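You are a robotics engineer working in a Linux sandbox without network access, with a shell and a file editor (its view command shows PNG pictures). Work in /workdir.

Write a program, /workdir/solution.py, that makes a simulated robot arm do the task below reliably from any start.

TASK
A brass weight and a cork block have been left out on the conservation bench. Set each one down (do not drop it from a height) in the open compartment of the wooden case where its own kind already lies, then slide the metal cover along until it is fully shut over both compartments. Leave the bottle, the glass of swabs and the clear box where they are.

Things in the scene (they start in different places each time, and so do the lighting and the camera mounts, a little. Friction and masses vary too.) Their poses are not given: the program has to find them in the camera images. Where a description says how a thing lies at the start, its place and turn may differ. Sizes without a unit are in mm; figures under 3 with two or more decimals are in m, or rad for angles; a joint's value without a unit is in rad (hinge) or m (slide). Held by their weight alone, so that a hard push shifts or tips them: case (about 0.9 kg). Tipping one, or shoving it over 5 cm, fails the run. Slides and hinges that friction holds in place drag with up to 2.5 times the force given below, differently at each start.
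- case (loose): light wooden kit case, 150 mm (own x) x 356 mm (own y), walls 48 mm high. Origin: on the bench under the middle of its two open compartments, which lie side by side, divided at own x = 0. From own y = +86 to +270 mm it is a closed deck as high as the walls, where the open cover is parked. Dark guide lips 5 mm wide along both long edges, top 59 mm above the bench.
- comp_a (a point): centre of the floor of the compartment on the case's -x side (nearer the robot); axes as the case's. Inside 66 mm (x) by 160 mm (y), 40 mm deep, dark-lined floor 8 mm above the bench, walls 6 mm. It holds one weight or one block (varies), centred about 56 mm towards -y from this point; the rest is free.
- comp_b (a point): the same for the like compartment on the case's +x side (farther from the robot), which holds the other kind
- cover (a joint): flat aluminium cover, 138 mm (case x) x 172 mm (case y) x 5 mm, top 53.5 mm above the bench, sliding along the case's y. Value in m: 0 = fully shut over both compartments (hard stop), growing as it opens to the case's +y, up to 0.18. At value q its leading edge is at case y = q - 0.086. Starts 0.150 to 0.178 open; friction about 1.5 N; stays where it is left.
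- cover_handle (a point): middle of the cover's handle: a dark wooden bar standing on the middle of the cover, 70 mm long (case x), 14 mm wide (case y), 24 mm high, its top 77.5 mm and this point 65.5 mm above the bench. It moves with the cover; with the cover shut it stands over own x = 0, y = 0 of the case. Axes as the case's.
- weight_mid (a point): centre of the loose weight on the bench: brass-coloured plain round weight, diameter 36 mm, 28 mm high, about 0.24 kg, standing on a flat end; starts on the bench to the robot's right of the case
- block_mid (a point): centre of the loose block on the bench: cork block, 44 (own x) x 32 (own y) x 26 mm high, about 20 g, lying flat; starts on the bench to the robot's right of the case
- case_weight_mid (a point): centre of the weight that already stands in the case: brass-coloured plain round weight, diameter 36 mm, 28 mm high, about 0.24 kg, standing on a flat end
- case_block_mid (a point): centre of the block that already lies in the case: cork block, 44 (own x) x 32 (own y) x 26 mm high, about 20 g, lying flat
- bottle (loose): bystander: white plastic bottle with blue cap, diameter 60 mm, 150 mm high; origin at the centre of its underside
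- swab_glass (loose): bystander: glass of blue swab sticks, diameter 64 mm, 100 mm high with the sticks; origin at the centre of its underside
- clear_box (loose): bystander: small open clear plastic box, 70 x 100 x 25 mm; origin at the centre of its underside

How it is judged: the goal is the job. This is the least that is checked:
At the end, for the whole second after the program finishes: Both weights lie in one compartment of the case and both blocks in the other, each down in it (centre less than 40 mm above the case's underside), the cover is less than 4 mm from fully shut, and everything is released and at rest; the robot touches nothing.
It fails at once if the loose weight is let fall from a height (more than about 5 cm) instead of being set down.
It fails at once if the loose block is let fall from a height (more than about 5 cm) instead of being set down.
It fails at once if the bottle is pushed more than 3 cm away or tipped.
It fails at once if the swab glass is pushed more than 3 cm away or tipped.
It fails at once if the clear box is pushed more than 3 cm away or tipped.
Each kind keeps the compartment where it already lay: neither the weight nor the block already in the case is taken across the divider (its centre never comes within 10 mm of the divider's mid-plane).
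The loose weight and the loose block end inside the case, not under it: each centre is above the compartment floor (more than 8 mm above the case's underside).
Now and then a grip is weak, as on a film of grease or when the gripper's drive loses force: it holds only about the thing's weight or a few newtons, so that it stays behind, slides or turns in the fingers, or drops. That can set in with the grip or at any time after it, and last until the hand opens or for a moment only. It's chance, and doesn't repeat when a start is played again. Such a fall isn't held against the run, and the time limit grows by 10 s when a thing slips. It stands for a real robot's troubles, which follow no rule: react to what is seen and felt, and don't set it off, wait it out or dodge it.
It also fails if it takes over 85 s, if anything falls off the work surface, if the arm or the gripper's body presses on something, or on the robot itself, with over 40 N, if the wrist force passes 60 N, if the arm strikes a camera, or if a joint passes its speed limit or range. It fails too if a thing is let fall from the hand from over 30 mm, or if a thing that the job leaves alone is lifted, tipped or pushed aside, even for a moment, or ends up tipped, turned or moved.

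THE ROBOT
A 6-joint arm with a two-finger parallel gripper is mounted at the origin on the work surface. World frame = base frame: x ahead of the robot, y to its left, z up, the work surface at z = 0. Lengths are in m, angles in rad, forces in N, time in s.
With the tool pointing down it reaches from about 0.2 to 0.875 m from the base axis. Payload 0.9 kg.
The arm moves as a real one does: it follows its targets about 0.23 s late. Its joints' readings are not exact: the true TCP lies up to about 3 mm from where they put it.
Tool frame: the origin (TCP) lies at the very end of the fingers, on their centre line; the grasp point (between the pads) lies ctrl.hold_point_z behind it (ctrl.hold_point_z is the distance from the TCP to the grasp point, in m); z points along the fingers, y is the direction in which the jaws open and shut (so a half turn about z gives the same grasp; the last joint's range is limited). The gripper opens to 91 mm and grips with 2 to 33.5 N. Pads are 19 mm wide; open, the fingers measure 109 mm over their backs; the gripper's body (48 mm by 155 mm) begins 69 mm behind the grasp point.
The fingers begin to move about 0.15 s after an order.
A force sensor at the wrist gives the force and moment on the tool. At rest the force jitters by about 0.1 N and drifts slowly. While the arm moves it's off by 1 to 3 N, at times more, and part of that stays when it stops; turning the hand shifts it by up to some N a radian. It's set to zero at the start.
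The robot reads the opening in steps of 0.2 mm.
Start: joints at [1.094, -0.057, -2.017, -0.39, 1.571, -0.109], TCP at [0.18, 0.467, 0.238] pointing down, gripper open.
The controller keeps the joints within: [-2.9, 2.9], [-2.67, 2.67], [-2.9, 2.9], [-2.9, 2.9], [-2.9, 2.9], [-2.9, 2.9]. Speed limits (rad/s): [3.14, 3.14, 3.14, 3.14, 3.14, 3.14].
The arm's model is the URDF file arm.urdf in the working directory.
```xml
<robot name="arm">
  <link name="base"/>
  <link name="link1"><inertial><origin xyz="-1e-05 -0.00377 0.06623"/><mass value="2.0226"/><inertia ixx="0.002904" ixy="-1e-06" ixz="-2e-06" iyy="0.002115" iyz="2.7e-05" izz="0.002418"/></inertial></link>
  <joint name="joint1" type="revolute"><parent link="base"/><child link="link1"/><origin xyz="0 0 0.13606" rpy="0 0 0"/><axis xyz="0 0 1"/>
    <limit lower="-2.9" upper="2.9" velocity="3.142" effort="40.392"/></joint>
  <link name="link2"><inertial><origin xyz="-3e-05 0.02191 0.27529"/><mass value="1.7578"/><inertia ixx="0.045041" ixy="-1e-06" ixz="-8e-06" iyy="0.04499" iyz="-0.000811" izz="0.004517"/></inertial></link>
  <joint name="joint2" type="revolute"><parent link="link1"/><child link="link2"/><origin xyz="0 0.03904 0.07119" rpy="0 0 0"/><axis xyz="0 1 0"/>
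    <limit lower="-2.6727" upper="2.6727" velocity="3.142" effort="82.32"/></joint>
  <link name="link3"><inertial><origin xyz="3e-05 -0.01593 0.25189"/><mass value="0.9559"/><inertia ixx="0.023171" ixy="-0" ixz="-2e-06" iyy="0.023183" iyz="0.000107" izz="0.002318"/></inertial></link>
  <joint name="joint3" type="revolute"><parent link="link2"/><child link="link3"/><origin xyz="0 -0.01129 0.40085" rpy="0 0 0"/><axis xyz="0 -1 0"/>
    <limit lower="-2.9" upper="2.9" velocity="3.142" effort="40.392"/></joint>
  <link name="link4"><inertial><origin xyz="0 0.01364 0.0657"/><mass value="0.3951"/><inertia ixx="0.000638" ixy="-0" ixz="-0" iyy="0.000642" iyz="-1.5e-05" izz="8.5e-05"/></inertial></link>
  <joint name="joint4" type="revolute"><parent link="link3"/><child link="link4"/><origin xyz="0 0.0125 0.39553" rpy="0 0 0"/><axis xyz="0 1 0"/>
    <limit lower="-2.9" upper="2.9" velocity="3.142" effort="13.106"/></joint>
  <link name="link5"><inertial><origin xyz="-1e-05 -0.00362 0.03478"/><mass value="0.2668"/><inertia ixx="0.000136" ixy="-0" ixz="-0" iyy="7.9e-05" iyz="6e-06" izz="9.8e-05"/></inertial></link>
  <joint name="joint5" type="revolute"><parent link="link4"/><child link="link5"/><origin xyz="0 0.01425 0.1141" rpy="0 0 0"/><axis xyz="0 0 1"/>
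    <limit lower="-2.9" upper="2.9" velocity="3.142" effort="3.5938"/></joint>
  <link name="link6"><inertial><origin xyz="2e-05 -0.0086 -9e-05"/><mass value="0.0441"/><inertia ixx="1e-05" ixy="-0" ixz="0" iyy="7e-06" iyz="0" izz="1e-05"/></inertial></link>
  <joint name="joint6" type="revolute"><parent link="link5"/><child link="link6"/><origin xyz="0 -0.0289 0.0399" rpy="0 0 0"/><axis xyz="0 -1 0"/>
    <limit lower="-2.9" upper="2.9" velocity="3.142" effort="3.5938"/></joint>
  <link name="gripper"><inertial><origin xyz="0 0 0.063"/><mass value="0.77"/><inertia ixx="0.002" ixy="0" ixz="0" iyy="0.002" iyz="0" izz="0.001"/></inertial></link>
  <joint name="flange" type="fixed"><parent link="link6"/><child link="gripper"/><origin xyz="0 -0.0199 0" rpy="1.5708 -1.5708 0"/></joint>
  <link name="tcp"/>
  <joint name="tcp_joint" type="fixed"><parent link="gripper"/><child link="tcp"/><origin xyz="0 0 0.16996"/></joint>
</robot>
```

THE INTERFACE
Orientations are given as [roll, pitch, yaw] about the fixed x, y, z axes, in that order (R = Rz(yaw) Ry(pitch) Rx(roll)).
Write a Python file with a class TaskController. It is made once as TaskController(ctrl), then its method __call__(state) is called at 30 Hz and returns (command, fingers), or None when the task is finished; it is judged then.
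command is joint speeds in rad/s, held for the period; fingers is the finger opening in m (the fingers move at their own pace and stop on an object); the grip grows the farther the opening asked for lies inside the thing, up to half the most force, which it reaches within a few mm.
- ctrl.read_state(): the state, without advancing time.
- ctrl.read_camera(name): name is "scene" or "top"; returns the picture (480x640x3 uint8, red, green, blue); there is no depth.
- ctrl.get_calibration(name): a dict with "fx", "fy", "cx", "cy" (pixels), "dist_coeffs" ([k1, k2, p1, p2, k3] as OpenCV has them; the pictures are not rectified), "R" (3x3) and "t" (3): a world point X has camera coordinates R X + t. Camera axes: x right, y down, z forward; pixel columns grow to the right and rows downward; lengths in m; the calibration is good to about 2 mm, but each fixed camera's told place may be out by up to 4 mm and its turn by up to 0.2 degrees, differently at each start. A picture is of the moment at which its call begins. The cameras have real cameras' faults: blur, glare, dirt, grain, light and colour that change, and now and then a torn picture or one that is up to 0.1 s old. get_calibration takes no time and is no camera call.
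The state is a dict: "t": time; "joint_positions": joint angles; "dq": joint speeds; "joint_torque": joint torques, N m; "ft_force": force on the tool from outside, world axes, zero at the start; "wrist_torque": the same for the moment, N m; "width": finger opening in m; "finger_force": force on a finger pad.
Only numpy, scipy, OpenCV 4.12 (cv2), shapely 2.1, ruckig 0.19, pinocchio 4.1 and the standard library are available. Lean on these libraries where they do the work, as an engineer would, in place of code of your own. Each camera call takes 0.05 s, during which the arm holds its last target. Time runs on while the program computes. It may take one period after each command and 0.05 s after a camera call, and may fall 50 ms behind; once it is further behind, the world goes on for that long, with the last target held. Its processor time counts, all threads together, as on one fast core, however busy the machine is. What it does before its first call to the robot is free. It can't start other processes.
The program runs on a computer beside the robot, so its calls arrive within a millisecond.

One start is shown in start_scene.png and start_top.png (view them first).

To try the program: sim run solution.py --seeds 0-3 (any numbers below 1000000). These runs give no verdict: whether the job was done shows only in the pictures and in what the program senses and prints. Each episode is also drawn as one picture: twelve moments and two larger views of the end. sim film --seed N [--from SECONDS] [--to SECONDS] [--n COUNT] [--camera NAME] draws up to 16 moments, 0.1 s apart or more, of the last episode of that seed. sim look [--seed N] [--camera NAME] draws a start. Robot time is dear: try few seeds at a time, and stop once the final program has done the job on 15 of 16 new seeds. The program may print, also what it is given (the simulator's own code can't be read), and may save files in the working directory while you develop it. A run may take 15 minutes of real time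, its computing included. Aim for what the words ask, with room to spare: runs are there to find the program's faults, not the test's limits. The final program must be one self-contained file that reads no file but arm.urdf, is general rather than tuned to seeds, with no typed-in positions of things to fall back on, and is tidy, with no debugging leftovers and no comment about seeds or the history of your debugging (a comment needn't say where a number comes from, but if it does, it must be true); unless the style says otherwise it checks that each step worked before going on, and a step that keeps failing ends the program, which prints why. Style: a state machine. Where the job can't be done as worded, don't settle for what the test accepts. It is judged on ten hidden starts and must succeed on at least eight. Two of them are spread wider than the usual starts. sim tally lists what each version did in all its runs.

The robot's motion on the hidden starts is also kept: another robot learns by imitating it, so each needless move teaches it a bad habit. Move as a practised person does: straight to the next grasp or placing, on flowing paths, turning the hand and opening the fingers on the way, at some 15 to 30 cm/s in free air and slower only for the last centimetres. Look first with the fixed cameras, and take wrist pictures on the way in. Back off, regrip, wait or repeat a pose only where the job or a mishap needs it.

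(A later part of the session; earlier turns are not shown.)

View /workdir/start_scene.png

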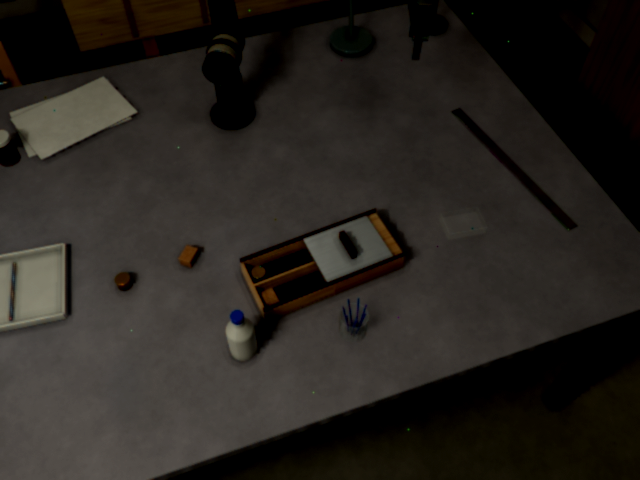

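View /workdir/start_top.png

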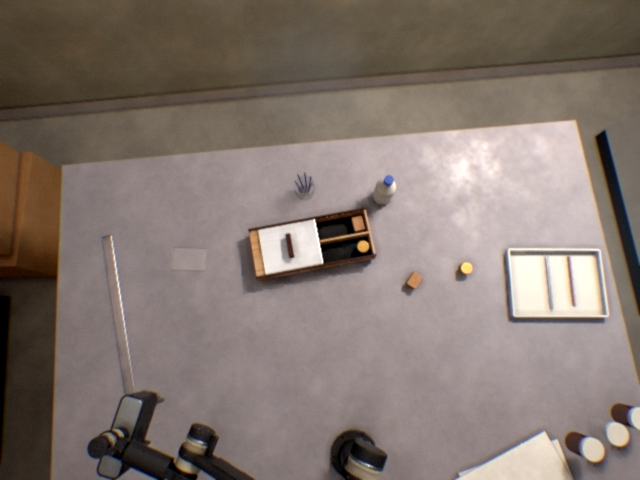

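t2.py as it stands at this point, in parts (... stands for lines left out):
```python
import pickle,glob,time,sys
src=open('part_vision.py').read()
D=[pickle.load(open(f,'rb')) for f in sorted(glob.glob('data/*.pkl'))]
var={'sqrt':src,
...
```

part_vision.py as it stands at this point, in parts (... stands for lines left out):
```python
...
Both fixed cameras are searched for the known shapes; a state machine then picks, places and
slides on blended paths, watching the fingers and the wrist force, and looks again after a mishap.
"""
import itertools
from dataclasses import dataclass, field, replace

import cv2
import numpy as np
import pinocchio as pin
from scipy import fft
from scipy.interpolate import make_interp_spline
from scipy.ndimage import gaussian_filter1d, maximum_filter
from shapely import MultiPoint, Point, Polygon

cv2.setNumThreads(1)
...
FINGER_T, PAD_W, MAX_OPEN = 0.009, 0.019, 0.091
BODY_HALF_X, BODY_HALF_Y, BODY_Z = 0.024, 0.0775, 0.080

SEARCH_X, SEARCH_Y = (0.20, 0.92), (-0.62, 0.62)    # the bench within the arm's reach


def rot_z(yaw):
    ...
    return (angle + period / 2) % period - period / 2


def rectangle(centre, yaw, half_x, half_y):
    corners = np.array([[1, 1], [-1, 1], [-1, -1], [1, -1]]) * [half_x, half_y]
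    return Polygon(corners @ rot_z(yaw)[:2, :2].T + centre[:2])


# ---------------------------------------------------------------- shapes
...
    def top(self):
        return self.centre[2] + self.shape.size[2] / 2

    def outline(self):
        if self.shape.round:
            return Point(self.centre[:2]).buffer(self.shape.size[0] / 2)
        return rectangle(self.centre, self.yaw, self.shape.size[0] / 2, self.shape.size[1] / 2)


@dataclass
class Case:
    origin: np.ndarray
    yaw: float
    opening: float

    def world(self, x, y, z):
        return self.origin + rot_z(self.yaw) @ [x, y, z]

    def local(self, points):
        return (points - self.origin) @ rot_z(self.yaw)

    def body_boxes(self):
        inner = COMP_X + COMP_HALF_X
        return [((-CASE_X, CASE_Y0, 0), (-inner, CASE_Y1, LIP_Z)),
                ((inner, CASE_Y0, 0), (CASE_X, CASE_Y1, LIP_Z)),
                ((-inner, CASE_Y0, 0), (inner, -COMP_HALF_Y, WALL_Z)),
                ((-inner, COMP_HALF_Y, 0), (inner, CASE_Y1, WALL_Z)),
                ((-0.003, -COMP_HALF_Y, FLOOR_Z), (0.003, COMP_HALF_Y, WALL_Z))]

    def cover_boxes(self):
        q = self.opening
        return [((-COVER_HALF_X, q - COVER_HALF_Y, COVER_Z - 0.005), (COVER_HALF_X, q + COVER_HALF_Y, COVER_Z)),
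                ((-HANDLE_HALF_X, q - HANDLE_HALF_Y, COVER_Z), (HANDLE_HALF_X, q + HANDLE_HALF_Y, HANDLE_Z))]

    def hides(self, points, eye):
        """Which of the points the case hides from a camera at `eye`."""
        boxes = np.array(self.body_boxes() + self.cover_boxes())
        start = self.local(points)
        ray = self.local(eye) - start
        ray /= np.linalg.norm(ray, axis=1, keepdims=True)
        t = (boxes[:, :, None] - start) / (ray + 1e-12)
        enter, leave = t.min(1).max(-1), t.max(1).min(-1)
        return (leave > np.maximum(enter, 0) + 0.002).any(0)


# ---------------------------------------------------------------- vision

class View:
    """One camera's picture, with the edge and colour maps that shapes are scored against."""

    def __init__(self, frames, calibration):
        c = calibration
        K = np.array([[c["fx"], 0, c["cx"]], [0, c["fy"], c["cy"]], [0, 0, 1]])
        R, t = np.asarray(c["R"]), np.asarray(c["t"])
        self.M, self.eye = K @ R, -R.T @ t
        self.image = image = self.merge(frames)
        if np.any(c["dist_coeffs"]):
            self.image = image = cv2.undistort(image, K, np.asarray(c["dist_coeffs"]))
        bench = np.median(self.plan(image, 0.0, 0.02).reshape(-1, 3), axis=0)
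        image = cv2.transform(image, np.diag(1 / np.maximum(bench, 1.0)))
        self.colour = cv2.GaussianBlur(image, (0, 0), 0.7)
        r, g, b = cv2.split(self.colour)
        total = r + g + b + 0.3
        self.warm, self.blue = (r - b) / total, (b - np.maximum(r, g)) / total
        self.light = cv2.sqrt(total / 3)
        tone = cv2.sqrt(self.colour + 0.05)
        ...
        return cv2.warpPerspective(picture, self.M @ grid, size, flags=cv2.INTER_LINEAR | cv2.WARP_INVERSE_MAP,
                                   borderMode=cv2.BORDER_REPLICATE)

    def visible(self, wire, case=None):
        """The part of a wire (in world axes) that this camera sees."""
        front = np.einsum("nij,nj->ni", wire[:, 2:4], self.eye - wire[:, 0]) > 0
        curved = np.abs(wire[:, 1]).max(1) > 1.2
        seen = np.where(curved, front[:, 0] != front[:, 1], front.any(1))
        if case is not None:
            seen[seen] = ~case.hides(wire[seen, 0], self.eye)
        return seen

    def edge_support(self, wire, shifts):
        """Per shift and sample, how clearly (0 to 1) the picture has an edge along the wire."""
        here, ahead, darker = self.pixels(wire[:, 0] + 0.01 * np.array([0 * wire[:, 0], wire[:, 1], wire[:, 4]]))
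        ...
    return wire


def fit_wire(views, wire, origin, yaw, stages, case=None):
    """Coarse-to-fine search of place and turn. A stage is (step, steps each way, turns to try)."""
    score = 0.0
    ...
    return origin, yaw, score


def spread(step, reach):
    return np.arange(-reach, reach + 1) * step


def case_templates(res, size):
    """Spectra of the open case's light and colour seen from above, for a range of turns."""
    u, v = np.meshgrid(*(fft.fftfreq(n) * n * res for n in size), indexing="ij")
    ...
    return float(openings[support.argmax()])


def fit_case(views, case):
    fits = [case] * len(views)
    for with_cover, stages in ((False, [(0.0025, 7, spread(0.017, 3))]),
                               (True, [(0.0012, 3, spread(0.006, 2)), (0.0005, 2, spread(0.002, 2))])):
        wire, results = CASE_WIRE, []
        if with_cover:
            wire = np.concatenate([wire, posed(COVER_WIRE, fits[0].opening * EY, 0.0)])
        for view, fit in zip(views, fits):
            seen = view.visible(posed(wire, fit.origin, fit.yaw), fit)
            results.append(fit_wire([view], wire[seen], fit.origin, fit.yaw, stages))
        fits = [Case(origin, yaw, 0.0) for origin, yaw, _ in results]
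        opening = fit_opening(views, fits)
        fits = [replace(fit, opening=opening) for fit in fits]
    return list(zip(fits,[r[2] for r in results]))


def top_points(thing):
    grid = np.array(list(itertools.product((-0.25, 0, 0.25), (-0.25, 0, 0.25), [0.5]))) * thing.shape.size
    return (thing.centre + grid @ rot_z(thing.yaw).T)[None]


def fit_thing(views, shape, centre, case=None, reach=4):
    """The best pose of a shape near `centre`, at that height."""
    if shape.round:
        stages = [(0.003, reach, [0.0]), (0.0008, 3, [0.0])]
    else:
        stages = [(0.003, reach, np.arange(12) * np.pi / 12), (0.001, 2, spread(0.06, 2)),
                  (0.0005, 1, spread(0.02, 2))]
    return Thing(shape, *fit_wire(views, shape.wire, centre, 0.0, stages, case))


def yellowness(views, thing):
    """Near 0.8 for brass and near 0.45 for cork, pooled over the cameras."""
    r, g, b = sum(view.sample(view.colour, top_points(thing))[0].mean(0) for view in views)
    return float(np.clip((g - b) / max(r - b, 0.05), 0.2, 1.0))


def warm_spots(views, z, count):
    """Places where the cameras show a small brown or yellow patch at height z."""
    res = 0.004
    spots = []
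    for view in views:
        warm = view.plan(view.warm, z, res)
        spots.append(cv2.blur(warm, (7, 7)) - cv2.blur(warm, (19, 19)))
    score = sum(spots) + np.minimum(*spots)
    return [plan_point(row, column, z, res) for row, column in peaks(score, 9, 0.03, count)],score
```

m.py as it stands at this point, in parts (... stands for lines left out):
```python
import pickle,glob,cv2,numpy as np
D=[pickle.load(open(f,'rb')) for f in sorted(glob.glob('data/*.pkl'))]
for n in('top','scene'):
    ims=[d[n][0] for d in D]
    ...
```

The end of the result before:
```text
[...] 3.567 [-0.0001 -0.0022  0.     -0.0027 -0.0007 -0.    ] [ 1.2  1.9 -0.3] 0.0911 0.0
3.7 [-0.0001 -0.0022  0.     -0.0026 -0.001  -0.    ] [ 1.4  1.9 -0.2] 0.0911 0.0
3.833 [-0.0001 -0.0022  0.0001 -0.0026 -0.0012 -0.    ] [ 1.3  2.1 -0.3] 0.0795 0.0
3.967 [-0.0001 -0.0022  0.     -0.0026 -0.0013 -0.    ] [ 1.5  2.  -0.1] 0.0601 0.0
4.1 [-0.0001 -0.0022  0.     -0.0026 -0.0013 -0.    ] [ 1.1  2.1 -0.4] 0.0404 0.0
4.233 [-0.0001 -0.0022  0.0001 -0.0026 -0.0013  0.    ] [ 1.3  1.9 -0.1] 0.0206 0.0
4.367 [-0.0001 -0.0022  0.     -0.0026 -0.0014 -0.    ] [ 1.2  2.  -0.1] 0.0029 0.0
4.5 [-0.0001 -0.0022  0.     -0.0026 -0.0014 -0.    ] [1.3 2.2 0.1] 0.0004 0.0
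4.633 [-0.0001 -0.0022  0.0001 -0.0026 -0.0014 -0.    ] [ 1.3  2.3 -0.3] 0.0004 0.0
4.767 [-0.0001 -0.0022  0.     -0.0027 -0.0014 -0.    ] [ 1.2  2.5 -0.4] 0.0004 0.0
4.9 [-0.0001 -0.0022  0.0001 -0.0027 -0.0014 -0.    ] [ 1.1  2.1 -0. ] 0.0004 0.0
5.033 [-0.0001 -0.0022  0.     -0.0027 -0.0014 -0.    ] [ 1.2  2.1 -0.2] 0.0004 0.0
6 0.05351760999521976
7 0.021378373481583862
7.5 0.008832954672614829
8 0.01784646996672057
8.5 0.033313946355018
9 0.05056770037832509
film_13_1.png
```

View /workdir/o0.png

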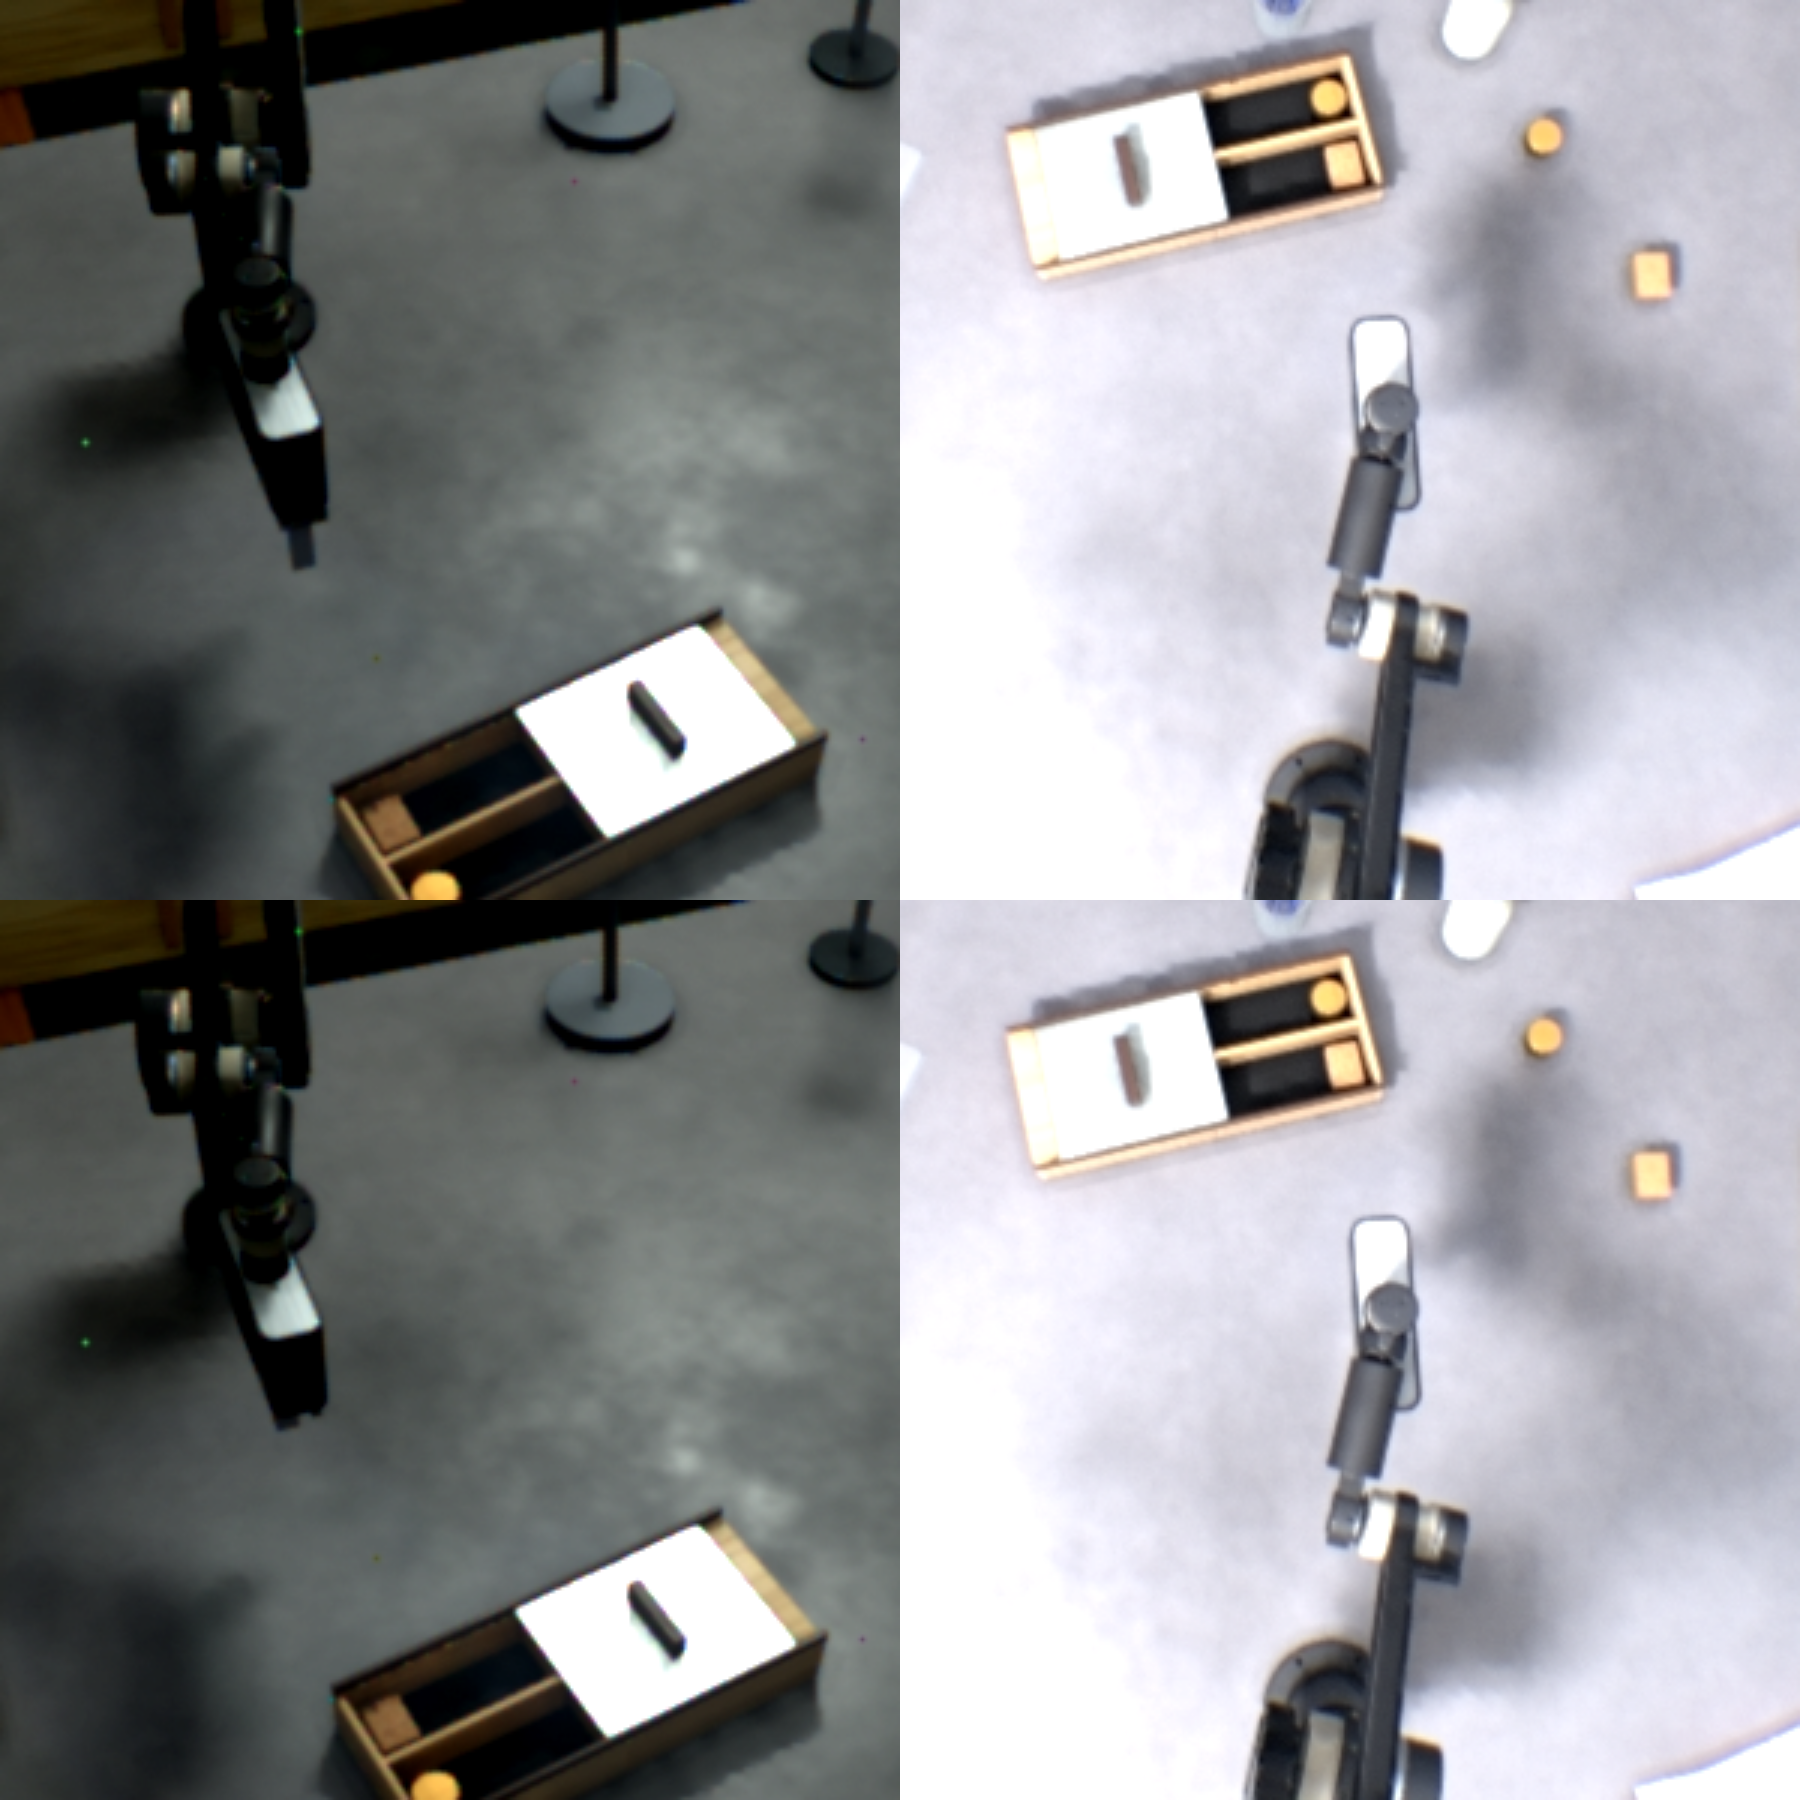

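```bash
cd /workdir; python3 - <<'E'
s=open('part_vision.py').read()
s=s.replace('(0, 0), 0.7','(0, 0), 0.4').replace('from scipy.interpolate import make_interp_spline\n','').replace('import itertools\n','import itertools\nfrom collections import Counter, deque\n').replace('MultiPoint, Point, Polygon','Point, Polygon, distance, polygons')
s=s.replace('''def rectangle(centre, yaw, half_x, half_y):
    corners = np.array([[1, 1], [-1, 1], [-1, -1], [1, -1]]) * [half_x, half_y]
    return Polygon(corners @ rot_z(yaw)[:2, :2].T + centre[:2])
''','''def spread(step, reach):
    return np.arange(-reach, reach + 1) * step


def rectangle(centre, yaw, half_x, half_y):
    """A turned rectangle, or an array of them for arrays of centres and turns."""
    corners = np.array([1 + 1j, -1 + 1j, -1 - 1j, 1 - 1j])
    corners = (corners.real * half_x + 1j * corners.imag * half_y) * np.exp(1j * np.asarray(yaw))[..., None]
    return polygons(np.stack([corners.real, corners.imag], -1) + centre[..., None, :2])


class GiveUp(Exception):
    """The job cannot go on; the message says why."""
''').replace('Point, Polygon, distance','Point, distance')
s=s.replace('''def spread(step, reach):
    return np.arange(-reach, reach + 1) * step


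def case_templates''','def case_templates')
# case + layout
a=s.index('    def body_boxes');b=s.index('# ---------------------------------------------------------------- vision')
s=s[:a]+'''    def outline(self):
        return rectangle(self.world(0, (CASE_Y0 + CASE_Y1) / 2, 0), self.yaw, CASE_X, (CASE_Y1 - CASE_Y0) / 2)

    def boxes(self):
        """Low and high corners of lips, end wall, deck, divider, cover and handle."""
        inner, divider, q = COMP_X + COMP_HALF_X, COMP_X - COMP_HALF_X, self.opening
        return np.array([
            ((-CASE_X, CASE_Y0, 0), (-inner, CASE_Y1, LIP_Z)),
            ((inner, CASE_Y0, 0), (CASE_X, CASE_Y1, LIP_Z)),
            ((-inner, CASE_Y0, 0), (inner, -COMP_HALF_Y, WALL_Z)),
            ((-inner, COMP_HALF_Y, 0), (inner, CASE_Y1, WALL_Z)),
            ((-divider, -COMP_HALF_Y, 0), (divider, COMP_HALF_Y, WALL_Z)),
            ((-COVER_HALF_X, q - COVER_HALF_Y, WALL_Z), (COVER_HALF_X, q + COVER_HALF_Y, COVER_Z)),
            ((-HANDLE_HALF_X, q - HANDLE_HALF_Y, COVER_Z), (HANDLE_HALF_X, q + HANDLE_HALF_Y, HANDLE_Z))])


@dataclass
class Bench:
    """What is known to be on the bench."""
    case: Case
    bystanders: list = field(default_factory=list)      # (foot, radius, height)
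    sides: dict = field(default_factory=dict)           # kind -> sign of its compartment's x
    residents: dict = field(default_factory=dict)       # kind -> the thing that was in the case
    loose: dict = field(default_factory=dict)           # kind -> the thing still to be put in
    stowed: dict = field(default_factory=dict)          # kind -> the thing that has been put in

    def hides(self, points, eye):
        """Which of the points the case or the bottle hides from a camera at `eye`."""
        boxes = self.case.boxes()
        for foot, radius, height in self.bystanders[:1]:
            box = self.case.local(foot) + np.array([[-radius, -radius, 0], [radius, radius, height]]) * 0.9
            boxes = np.concatenate([boxes, [box]])
        start = self.case.local(points)
        ray = self.case.local(eye) - start
        ray /= np.linalg.norm(ray, axis=1, keepdims=True)
        t = (boxes[:, :, None] - start) / (ray + 1e-12)
        enter, leave = t.min(1).max(-1), t.max(1).min(-1)
        return (leave > np.maximum(enter, 0) + 0.002).any(0)

    def obstacles(self, but=None):
        """Outline and height of everything, leaving out one thing."""
        found = [(rectangle(self.case.world(*(low + high) / 2), self.case.yaw, *(high - low)[:2] / 2), high[2])
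                 for low, high in self.case.boxes()]
        found += [(Point(foot[:2]).buffer(radius + BYSTANDER_BERTH), height)
                  for foot, radius, height in self.bystanders]
        things = [*self.residents.values(), *self.loose.values(), *self.stowed.values()]
        return found + [(thing.outline(), thing.top) for thing in things if thing is not but]

    def slot(self, kind):
        """Middle of the free, uncovered floor in a kind's compartment."""
        taken = self.case.local(self.residents[kind].centre)[1] + self.residents[kind].shape.size[1] / 2
        covered = min(COMP_HALF_Y, self.case.opening - COVER_HALF_Y)
        return self.case.world(self.sides[kind] * COMP_X, (taken + covered) / 2, FLOOR_Z)

    def is_stowed(self, thing):
        x, y, _ = self.case.local(thing.centre)
        return (abs(x - self.sides[thing.shape.kind] * COMP_X) < COMP_HALF_X and abs(y) < COMP_HALF_Y
                and thing.top < WALL_Z)


'''+s[b:]
s=s.replace('''
SEARCH_X, SEARCH_Y''','''
BYSTANDER_BERTH = 0.010
SEARCH_X, SEARCH_Y''')
s=s.replace('''        self.M, self.eye = K @ R, -R.T @ t
        self.image = image = self.merge(frames)''','''        self.M, self.eye = K @ R, shift - R.T @ t
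        image = self.merge(frames)''').replace('self.image = image = cv2.undistort','image = cv2.undistort').replace('frames, calibration):','frames, calibration, shift=ANY):')
s=s.replace('''    def visible(self, wire, case=None):
        """The part of a wire (in world axes) that this camera sees."""''','''    def faces(self, wire):
        """Which samples of a wire (in world axes) are turned towards this camera."""''')
a=s.index('        seen = np.where(curved');b=s.index('    def edge_support')
s=s[:a]+'        return np.where(curved, front[:, 0] != front[:, 1], front.any(1))\n\n'+s[b:]
a=s.index('def fit_wire');b=s.index('def case_templates')
s=s[:a]+'''def fit_wire(views, wire, origin, yaw, stages, bench):
    """Coarse-to-fine search of place and turn. A stage is (step, steps each way, turns to try)."""
    score = 0.0
    for step, reach, turns in stages:
        shifts = np.array(list(itertools.product(spread(step, reach), spread(step, reach), [0.0])))
        wires = np.array([posed(wire, origin, yaw + turn) for turn in turns]).reshape(-1, 5, 3)
        owner = np.repeat(np.eye(len(turns), dtype=np.float32), len(wire), axis=0)
        support, count = np.zeros((len(shifts), len(turns))), np.full(len(turns), 8.0)
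        for view in views:
            seen = view.faces(wires)
            seen[seen] = ~bench.hides(wires[seen, 0], view.eye)
            if seen.any():
                support += view.edge_support(wires[seen], shifts) @ owner[seen]
                count += owner[seen].sum(0)
        i, j = np.unravel_index((support / count).argmax(), support.shape)
        origin, yaw, score = origin + shifts[i], yaw + turns[j], support[i, j] / count[j]
    return origin, yaw, score


'''+s[b:]
a=s.index('def fit_case')
s=s[:a]+'''def fit_case(views, case):
    """The case's pose in each view, starting from a rough one, and the best view's score."""
    fits, wire = [case] * len(views), CASE_WIRE
    for stages in ([(0.003, 5, spread(0.025, 2))], [(0.0012, 3, spread(0.008, 2)), (0.0005, 1, spread(0.003, 1))]):
        results = [fit_wire([view], wire, fit.origin, fit.yaw, stages, Bench(fit)) for view, fit in zip(views, fits)]
        fits = [Case(origin, yaw, 0.0) for origin, yaw, _ in results]
        opening = fit_opening(views, fits)
        fits = [replace(fit, opening=opening) for fit in fits]
        wire = np.concatenate([CASE_WIRE, posed(COVER_WIRE, opening * EY, 0.0)])
    return fits, max(score for _, _, score in results)


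def find_case(views, rough, trust):
    """The case's pose as the trusted mean over the views, which are then moved to agree on it."""
    fits, score = fit_case(views, rough)
    if score < 0.2:
        return None
    case = Case(np.average([f.origin for f in fits], 0, trust), np.average([f.yaw for f in fits], 0, trust),
                fits[0].opening)
    for view, fit in zip(views, fits):
        view.eye = view.eye + case.origin - fit.origin
    return case


def find_bystanders(views):
    """The bottle by its blue cap, then the glass by its blue sticks."""
    res, found, blues = 0.005, [], [view.blue.copy() for view in views]
    for z, patch, radius, height in ((BOTTLE_H - 0.006, 5, BOTTLE_R, BOTTLE_H), (0.06, 11, GLASS_R, GLASS_H)):
        blue = sum(view.plan(b, z, res) for view, b in zip(views, blues))
        score = cv2.GaussianBlur(cv2.blur(blue, (patch, patch)) - cv2.blur(blue, (25, 25)), (0, 0), 1)
        for row, column in peaks(score, 5, 0.02, 1):
            found.append((plan_point(row, column, 0.0, res), radius, height))
            for view, b in zip(views, blues):
                cv2.circle(b, view.pixels(plan_point(row, column, z, res)).astype(int).tolist(), 16, 0, -1)
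    return found


def fit_thing(views, shape, centre, bench, reach=4):
    """The best pose of a shape near `centre`, scored by its edges and by the colour of its top."""
    if shape.round:
        stages = [(0.003, reach, [0.0]), (0.0008, 3, [0.0])]
    else:
        stages = [(0.003, reach, np.arange(12) * np.pi / 12), (0.001, 2, spread(0.06, 2)),
                  (0.0005, 1, spread(0.02, 2))]
    centre, yaw, score = fit_wire(views, shape.wire, centre, 0.0, stages, bench)
    top = np.array(list(itertools.product(spread(0.25, 1), spread(0.25, 1), [0.5]))) * shape.size
    top = centre + top @ rot_z(yaw).T
    r, g, b = sum(view.sample(view.colour, top[None])[0].T @ ~bench.hides(top, view.eye) for view in views)
    warmth = np.clip((r - b) / (r + g + b + 1e-3) / 0.12, 0, 1)
    yellowness = np.clip((g - b) / max(r - b, 1e-3), 0.4, 0.75) - 0.575
    return Thing(shape, centre, yaw, (score + (0.3 if shape.kind == "weight" else -0.3) * yellowness) * warmth)


def warm_spots(views, pictures, z, allowed, count):
    """Places, best first, where the pictures show a small brown or yellow patch at height z."""
    res, spots = 0.004, []
    for view, picture in zip(views, pictures):
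        warm = view.plan(picture, z, res)
        spots.append(cv2.blur(warm, (7, 7)) - cv2.blur(warm, (19, 19)))
    score = cv2.GaussianBlur(sum(spots) + np.minimum(*spots), (0, 0), 1)
    points = (plan_point(row, column, 0.0, res) for row, column in peaks(score, 9, 0.03, 60))
    return list(itertools.islice(filter(allowed, points), count))


def bench_spots(views, bench, count):
    """Places outside the case where a weight or a block may lie."""
    outline, pictures = bench.case.outline(), [view.warm.copy() for view in views]
    corners = np.array([bench.case.world(*c) for c in
                        itertools.product((-CASE_X, CASE_X), (CASE_Y0, CASE_Y1), (0, LIP_Z))])
    for view, picture in zip(views, pictures):
        cv2.fillConvexPoly(picture, cv2.convexHull(view.pixels(corners).round().astype(np.int32)), 0)
    return warm_spots(views, pictures, 0.024, lambda p: outline.distance(Point(p[:2])) > 0.006, count)


def best_pair(views, bench, spots, reach):
    """The weight and the block that together explain two of the spots best."""
    fits = [[fit_thing(views, shape, spot + shape.size[2] / 2 * EZ, bench, reach) for spot in spots]
            for shape in (WEIGHT, BLOCK)]
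    pairs = [(w, b) for w, b in itertools.product(*fits)
             if np.linalg.norm(w.centre - b.centre) > 0.03 and min(w.score, b.score) > MIN_SCORE]
    best = max(pairs, key=lambda pair: pair[0].score + pair[1].score, default=())
    return {thing.shape.kind: thing for thing in best}


def survey(views):
    """Everything on the bench at the start, or None if some part was not made out."""
    case = find_case(views, search_case(views), CAMERA_TRUST)
    if case is None:
        return None
    bench = Bench(case, find_bystanders(views))
    bench.residents = best_pair(views, bench, [case.world(s * COMP_X, RESIDENT_Y, FLOOR_Z) for s in (-1, 1)], 3)
    bench.sides = {kind: np.sign(case.local(thing.centre)[0]) for kind, thing in bench.residents.items()}
    bench.loose = best_pair(views, bench, bench_spots(views, bench, 4), 3)
    return bench if bench.residents and bench.loose else None


def find_again(views, first_views, bench, kind):
    """A thing that got away: on the bench, in the case or on it, lying on any face."""
    outline = bench.case.outline()
    changes = [now.warm - then.warm for now, then in zip(views, first_views)]
    places = [(spot, 0.0) for spot in bench_spots(views, bench, 3)]
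    for bottom in (FLOOR_Z, FLOOR_Z + 0.027, WALL_Z + 0.004):
        spots = warm_spots(views, changes, bottom + 0.027, lambda p: outline.contains(Point(p[:2])), 2)
        places += [(spot, bottom) for spot in spots]
    others = [*bench.residents.values(), *bench.stowed.values(), *(t for k, t in bench.loose.items() if k != kind)]
    fits = [fit_thing(views, shape, spot + (bottom + shape.size[2] / 2) * EZ, bench)
            for spot, bottom in places for shape in (WEIGHT, BLOCK, *TUMBLED) if shape.kind == kind]
    fits = [fit for fit in fits if fit.score > MIN_SCORE and not any(
        np.linalg.norm((fit.centre - other.centre)[:2]) < 0.022 and fit.bottom < other.top - 0.01 for other in others)]
    return max(fits, key=lambda fit: fit.score + 0.02 * fit.shape.as_found, default=None)
'''
s=s.replace('''class View:''','''CAMERAS, CAMERA_TRUST = ("top", "scene"), (0.62, 0.38)
MIN_SCORE = 0.12


class View:''').replace(', shift=ANY','').replace('shift - R.T','-R.T')
open('part_vision.py','w').write(s)
E
cat > t3.py <<'E'
import pickle,glob,time,sys
exec(open('part_vision.py').read())
fs=sorted(glob.glob(sys.argv[1] if len(sys.argv)>1 else 'data/*.pkl'))
def draw(v,B,c,size=(300,130),S=3):
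    im=cv2.resize((np.clip(v.colour*0.5,0,1)**0.7*255).astype('u1'),None,fx=S,fy=S,interpolation=cv2.INTER_CUBIC)
    for t in [*B.loose.values(),*B.residents.values()]:
        w=posed(t.shape.wire,t.centre,t.yaw);w=w[v.faces(w)]
        for p in v.pixels(w[:,0]): cv2.circle(im,tuple(((p+.5)*S-.5).round().astype(int).tolist()),1,(0,255,0) if t.shape.kind=='weight' else (0,255,255),-1)
    for f,r,h in B.bystanders:
        p=v.pixels(np.array([f,f+h*EZ]))*S; cv2.line(im,p[0].astype(int).tolist(),p[1].astype(int).tolist(),(255,0,0),1)
    p=v.pixels(c)*S
    return cv2.getRectSubPix(im,(size[0]*S*2//3,size[1]*S),(float(p[0]),float(p[1])))
if __name__=='__main__':
  rows=[]
  for f in fs:
    d=pickle.load(open(f,'rb'))
    t0=time.process_time()
    V=[View(d[n][:3],d[n+'_cal']) for n in CAMERAS]
    B=survey(V);t1=time.process_time()
    if B is None: print(f,'FAIL');continue
    print(f,round(t1-t0,2),[(b[0][:2]*1e3).round().tolist() for b in B.bystanders],B.sides['weight'])
    for nm,G in(('res',B.residents),('loose',B.loose)):
        print('   ',nm,*[f"{k} {(t.centre[:2]*1e3).round()} {np.degrees(wrap(t.yaw,np.pi)):.0f} s={t.score:.2f} alt={fit_thing(V,BLOCK if k=='weight' else WEIGHT,t.centre,B).score:.2f} |" for k,t in G.items()])
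    c=(B.loose['weight'].centre+B.loose['block'].centre+B.bystanders[0][0]+B.case.world(0,-.05,0))/4
    rows.append(np.hstack([draw(v,B,c) for v in V]))
  for j in range(0,len(rows)-5,6): cv2.imwrite(f'o{j//6}.png',np.vstack([np.hstack(rows[j+i*2:j+i*2+2]) for i in range(3)])[...,::-1])
E
export OMP_NUM_THREADS=1 OPENBLAS_NUM_THREADS=1; python3 t3.py
```

View /workdir/o0.png

View /workdir/o1.png

```text
data/000.pkl 1.29 [[755.0, -205.0], [620.0, 5.0]] 1.0
    res weight [ 583. -163.] 0 s=0.62 alt=0.43 | block [ 513. -148.] -8 s=0.61 alt=0.39 |
    loose weight [ 590. -247.] 0 s=0.49 alt=0.25 | block [ 344. -286.] -12 s=0.34 alt=0.18 |
data/001.pkl 0.61 [[730.0, -275.0], [535.0, 155.0]] -1.0
    res weight [ 474. -100.] 0 s=0.56 alt=0.38 | block [ 545. -100.] 6 s=0.54 alt=0.39 |
    loose weight [ 474. -412.] 0 s=0.45 alt=0.25 | block [ 537. -314.] -10 s=0.33 alt=0.20 |
data/002.pkl 0.54 [[770.0, -180.0], [785.0, 20.0]] 1.0
    res weight [692. -24.] 0 s=0.62 alt=0.42 | block [623. -38.] 9 s=0.54 alt=0.44 |
    loose weight [ 645. -244.] 0 s=0.42 alt=0.22 | block [ 498. -341.] 0 s=0.35 alt=0.28 |
data/003.pkl 0.43 [[770.0, -240.0], [555.0, -145.0]] -1.0
    res weight [ 455. -182.] 0 s=0.59 alt=0.41 | block [ 525. -197.] -15 s=0.56 alt=0.36 |
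    loose weight [ 391. -396.] 0 s=0.41 alt=0.24 | block [ 592. -330.] 33 s=0.36 alt=0.22 |
data/004.pkl 0.5 [[865.0, -165.0], [595.0, 60.0]] 1.0
    res weight [574.  17.] 0 s=0.65 alt=0.33 | block [503.  26.] -8 s=0.58 alt=0.47 |
    loose weight [ 422. -241.] 0 s=0.48 alt=0.24 | block [ 600. -348.] -31 s=0.32 alt=0.21 |
data/005.pkl 0.53 [[785.0, -260.0], [640.0, 50.0]] 1.0
    res weight [ 607. -115.] 0 s=0.73 alt=0.39 | block [ 536. -102.] -7 s=0.56 alt=0.43 |
    loose weight [ 477. -203.] 0 s=0.55 alt=0.30 | block [ 525. -286.] -13 s=0.43 alt=0.25 |
data/006.pkl 0.51 [[645.0, -75.0], [555.0, 170.0]] -1.0
    res weight [469.  -5.] 0 s=0.50 alt=0.43 | block [542. -11.] -2 s=0.57 alt=0.45 |
    loose weight [ 521. -263.] 0 s=0.54 alt=0.25 | block [ 516. -170.] -37 s=0.34 alt=0.23 |
data/007.pkl 0.31 [[785.0, -210.0], [785.0, 30.0]] -1.0
    res weight [ 588. -137.] 0 s=0.57 alt=0.39 | block [ 662. -145.] -9 s=0.57 alt=0.47 |
    loose weight [ 579. -241.] 0 s=0.46 alt=0.28 | block [ 457. -270.] -13 s=0.35 alt=0.25 |
data/008.pkl 0.45 [[730.0, -200.0], [540.0, 150.0]] -1.0
    res weight [487. -28.] 0 s=0.64 alt=0.35 | block [557. -20.] 9 s=0.55 alt=0.43 |
    loose weight [ 603. -279.] 0 s=0.44 alt=0.19 | block [ 541. -323.] 63 s=0.17 alt=0.21 |
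data/009.pkl 0.33 [[735.0, -110.0], [550.0, 140.0]] -1.0
    res weight [498. -43.] 0 s=0.63 alt=0.41 | block [569. -34.] 2 s=0.60 alt=0.46 |
    loose weight [ 491. -193.] 0 s=0.43 alt=0.21 | block [ 535. -344.] -38 s=0.34 alt=0.24 |
data/010.pkl 0.5 [[735.0, -145.0], [555.0, -15.0]] 1.0
    res weight [594. -70.] 0 s=0.71 alt=0.45 | block [525. -58.] -2 s=0.62 alt=0.48 |
    loose weight [ 493. -318.] 0 s=0.45 alt=0.22 | block [522. -92.] -9 s=0.42 alt=0.23 |
data/011.pkl 0.46 [[785.0, -220.0], [580.0, 60.0]] -1.0
    res weight [479.  30.] 0 s=0.52 alt=0.35 | block [551.  13.] -20 s=0.47 alt=0.37 |
    loose weight [ 342. -424.] 0 s=0.41 alt=0.26 | block [ 545. -434.] -13 s=0.34 alt=0.19 |
```

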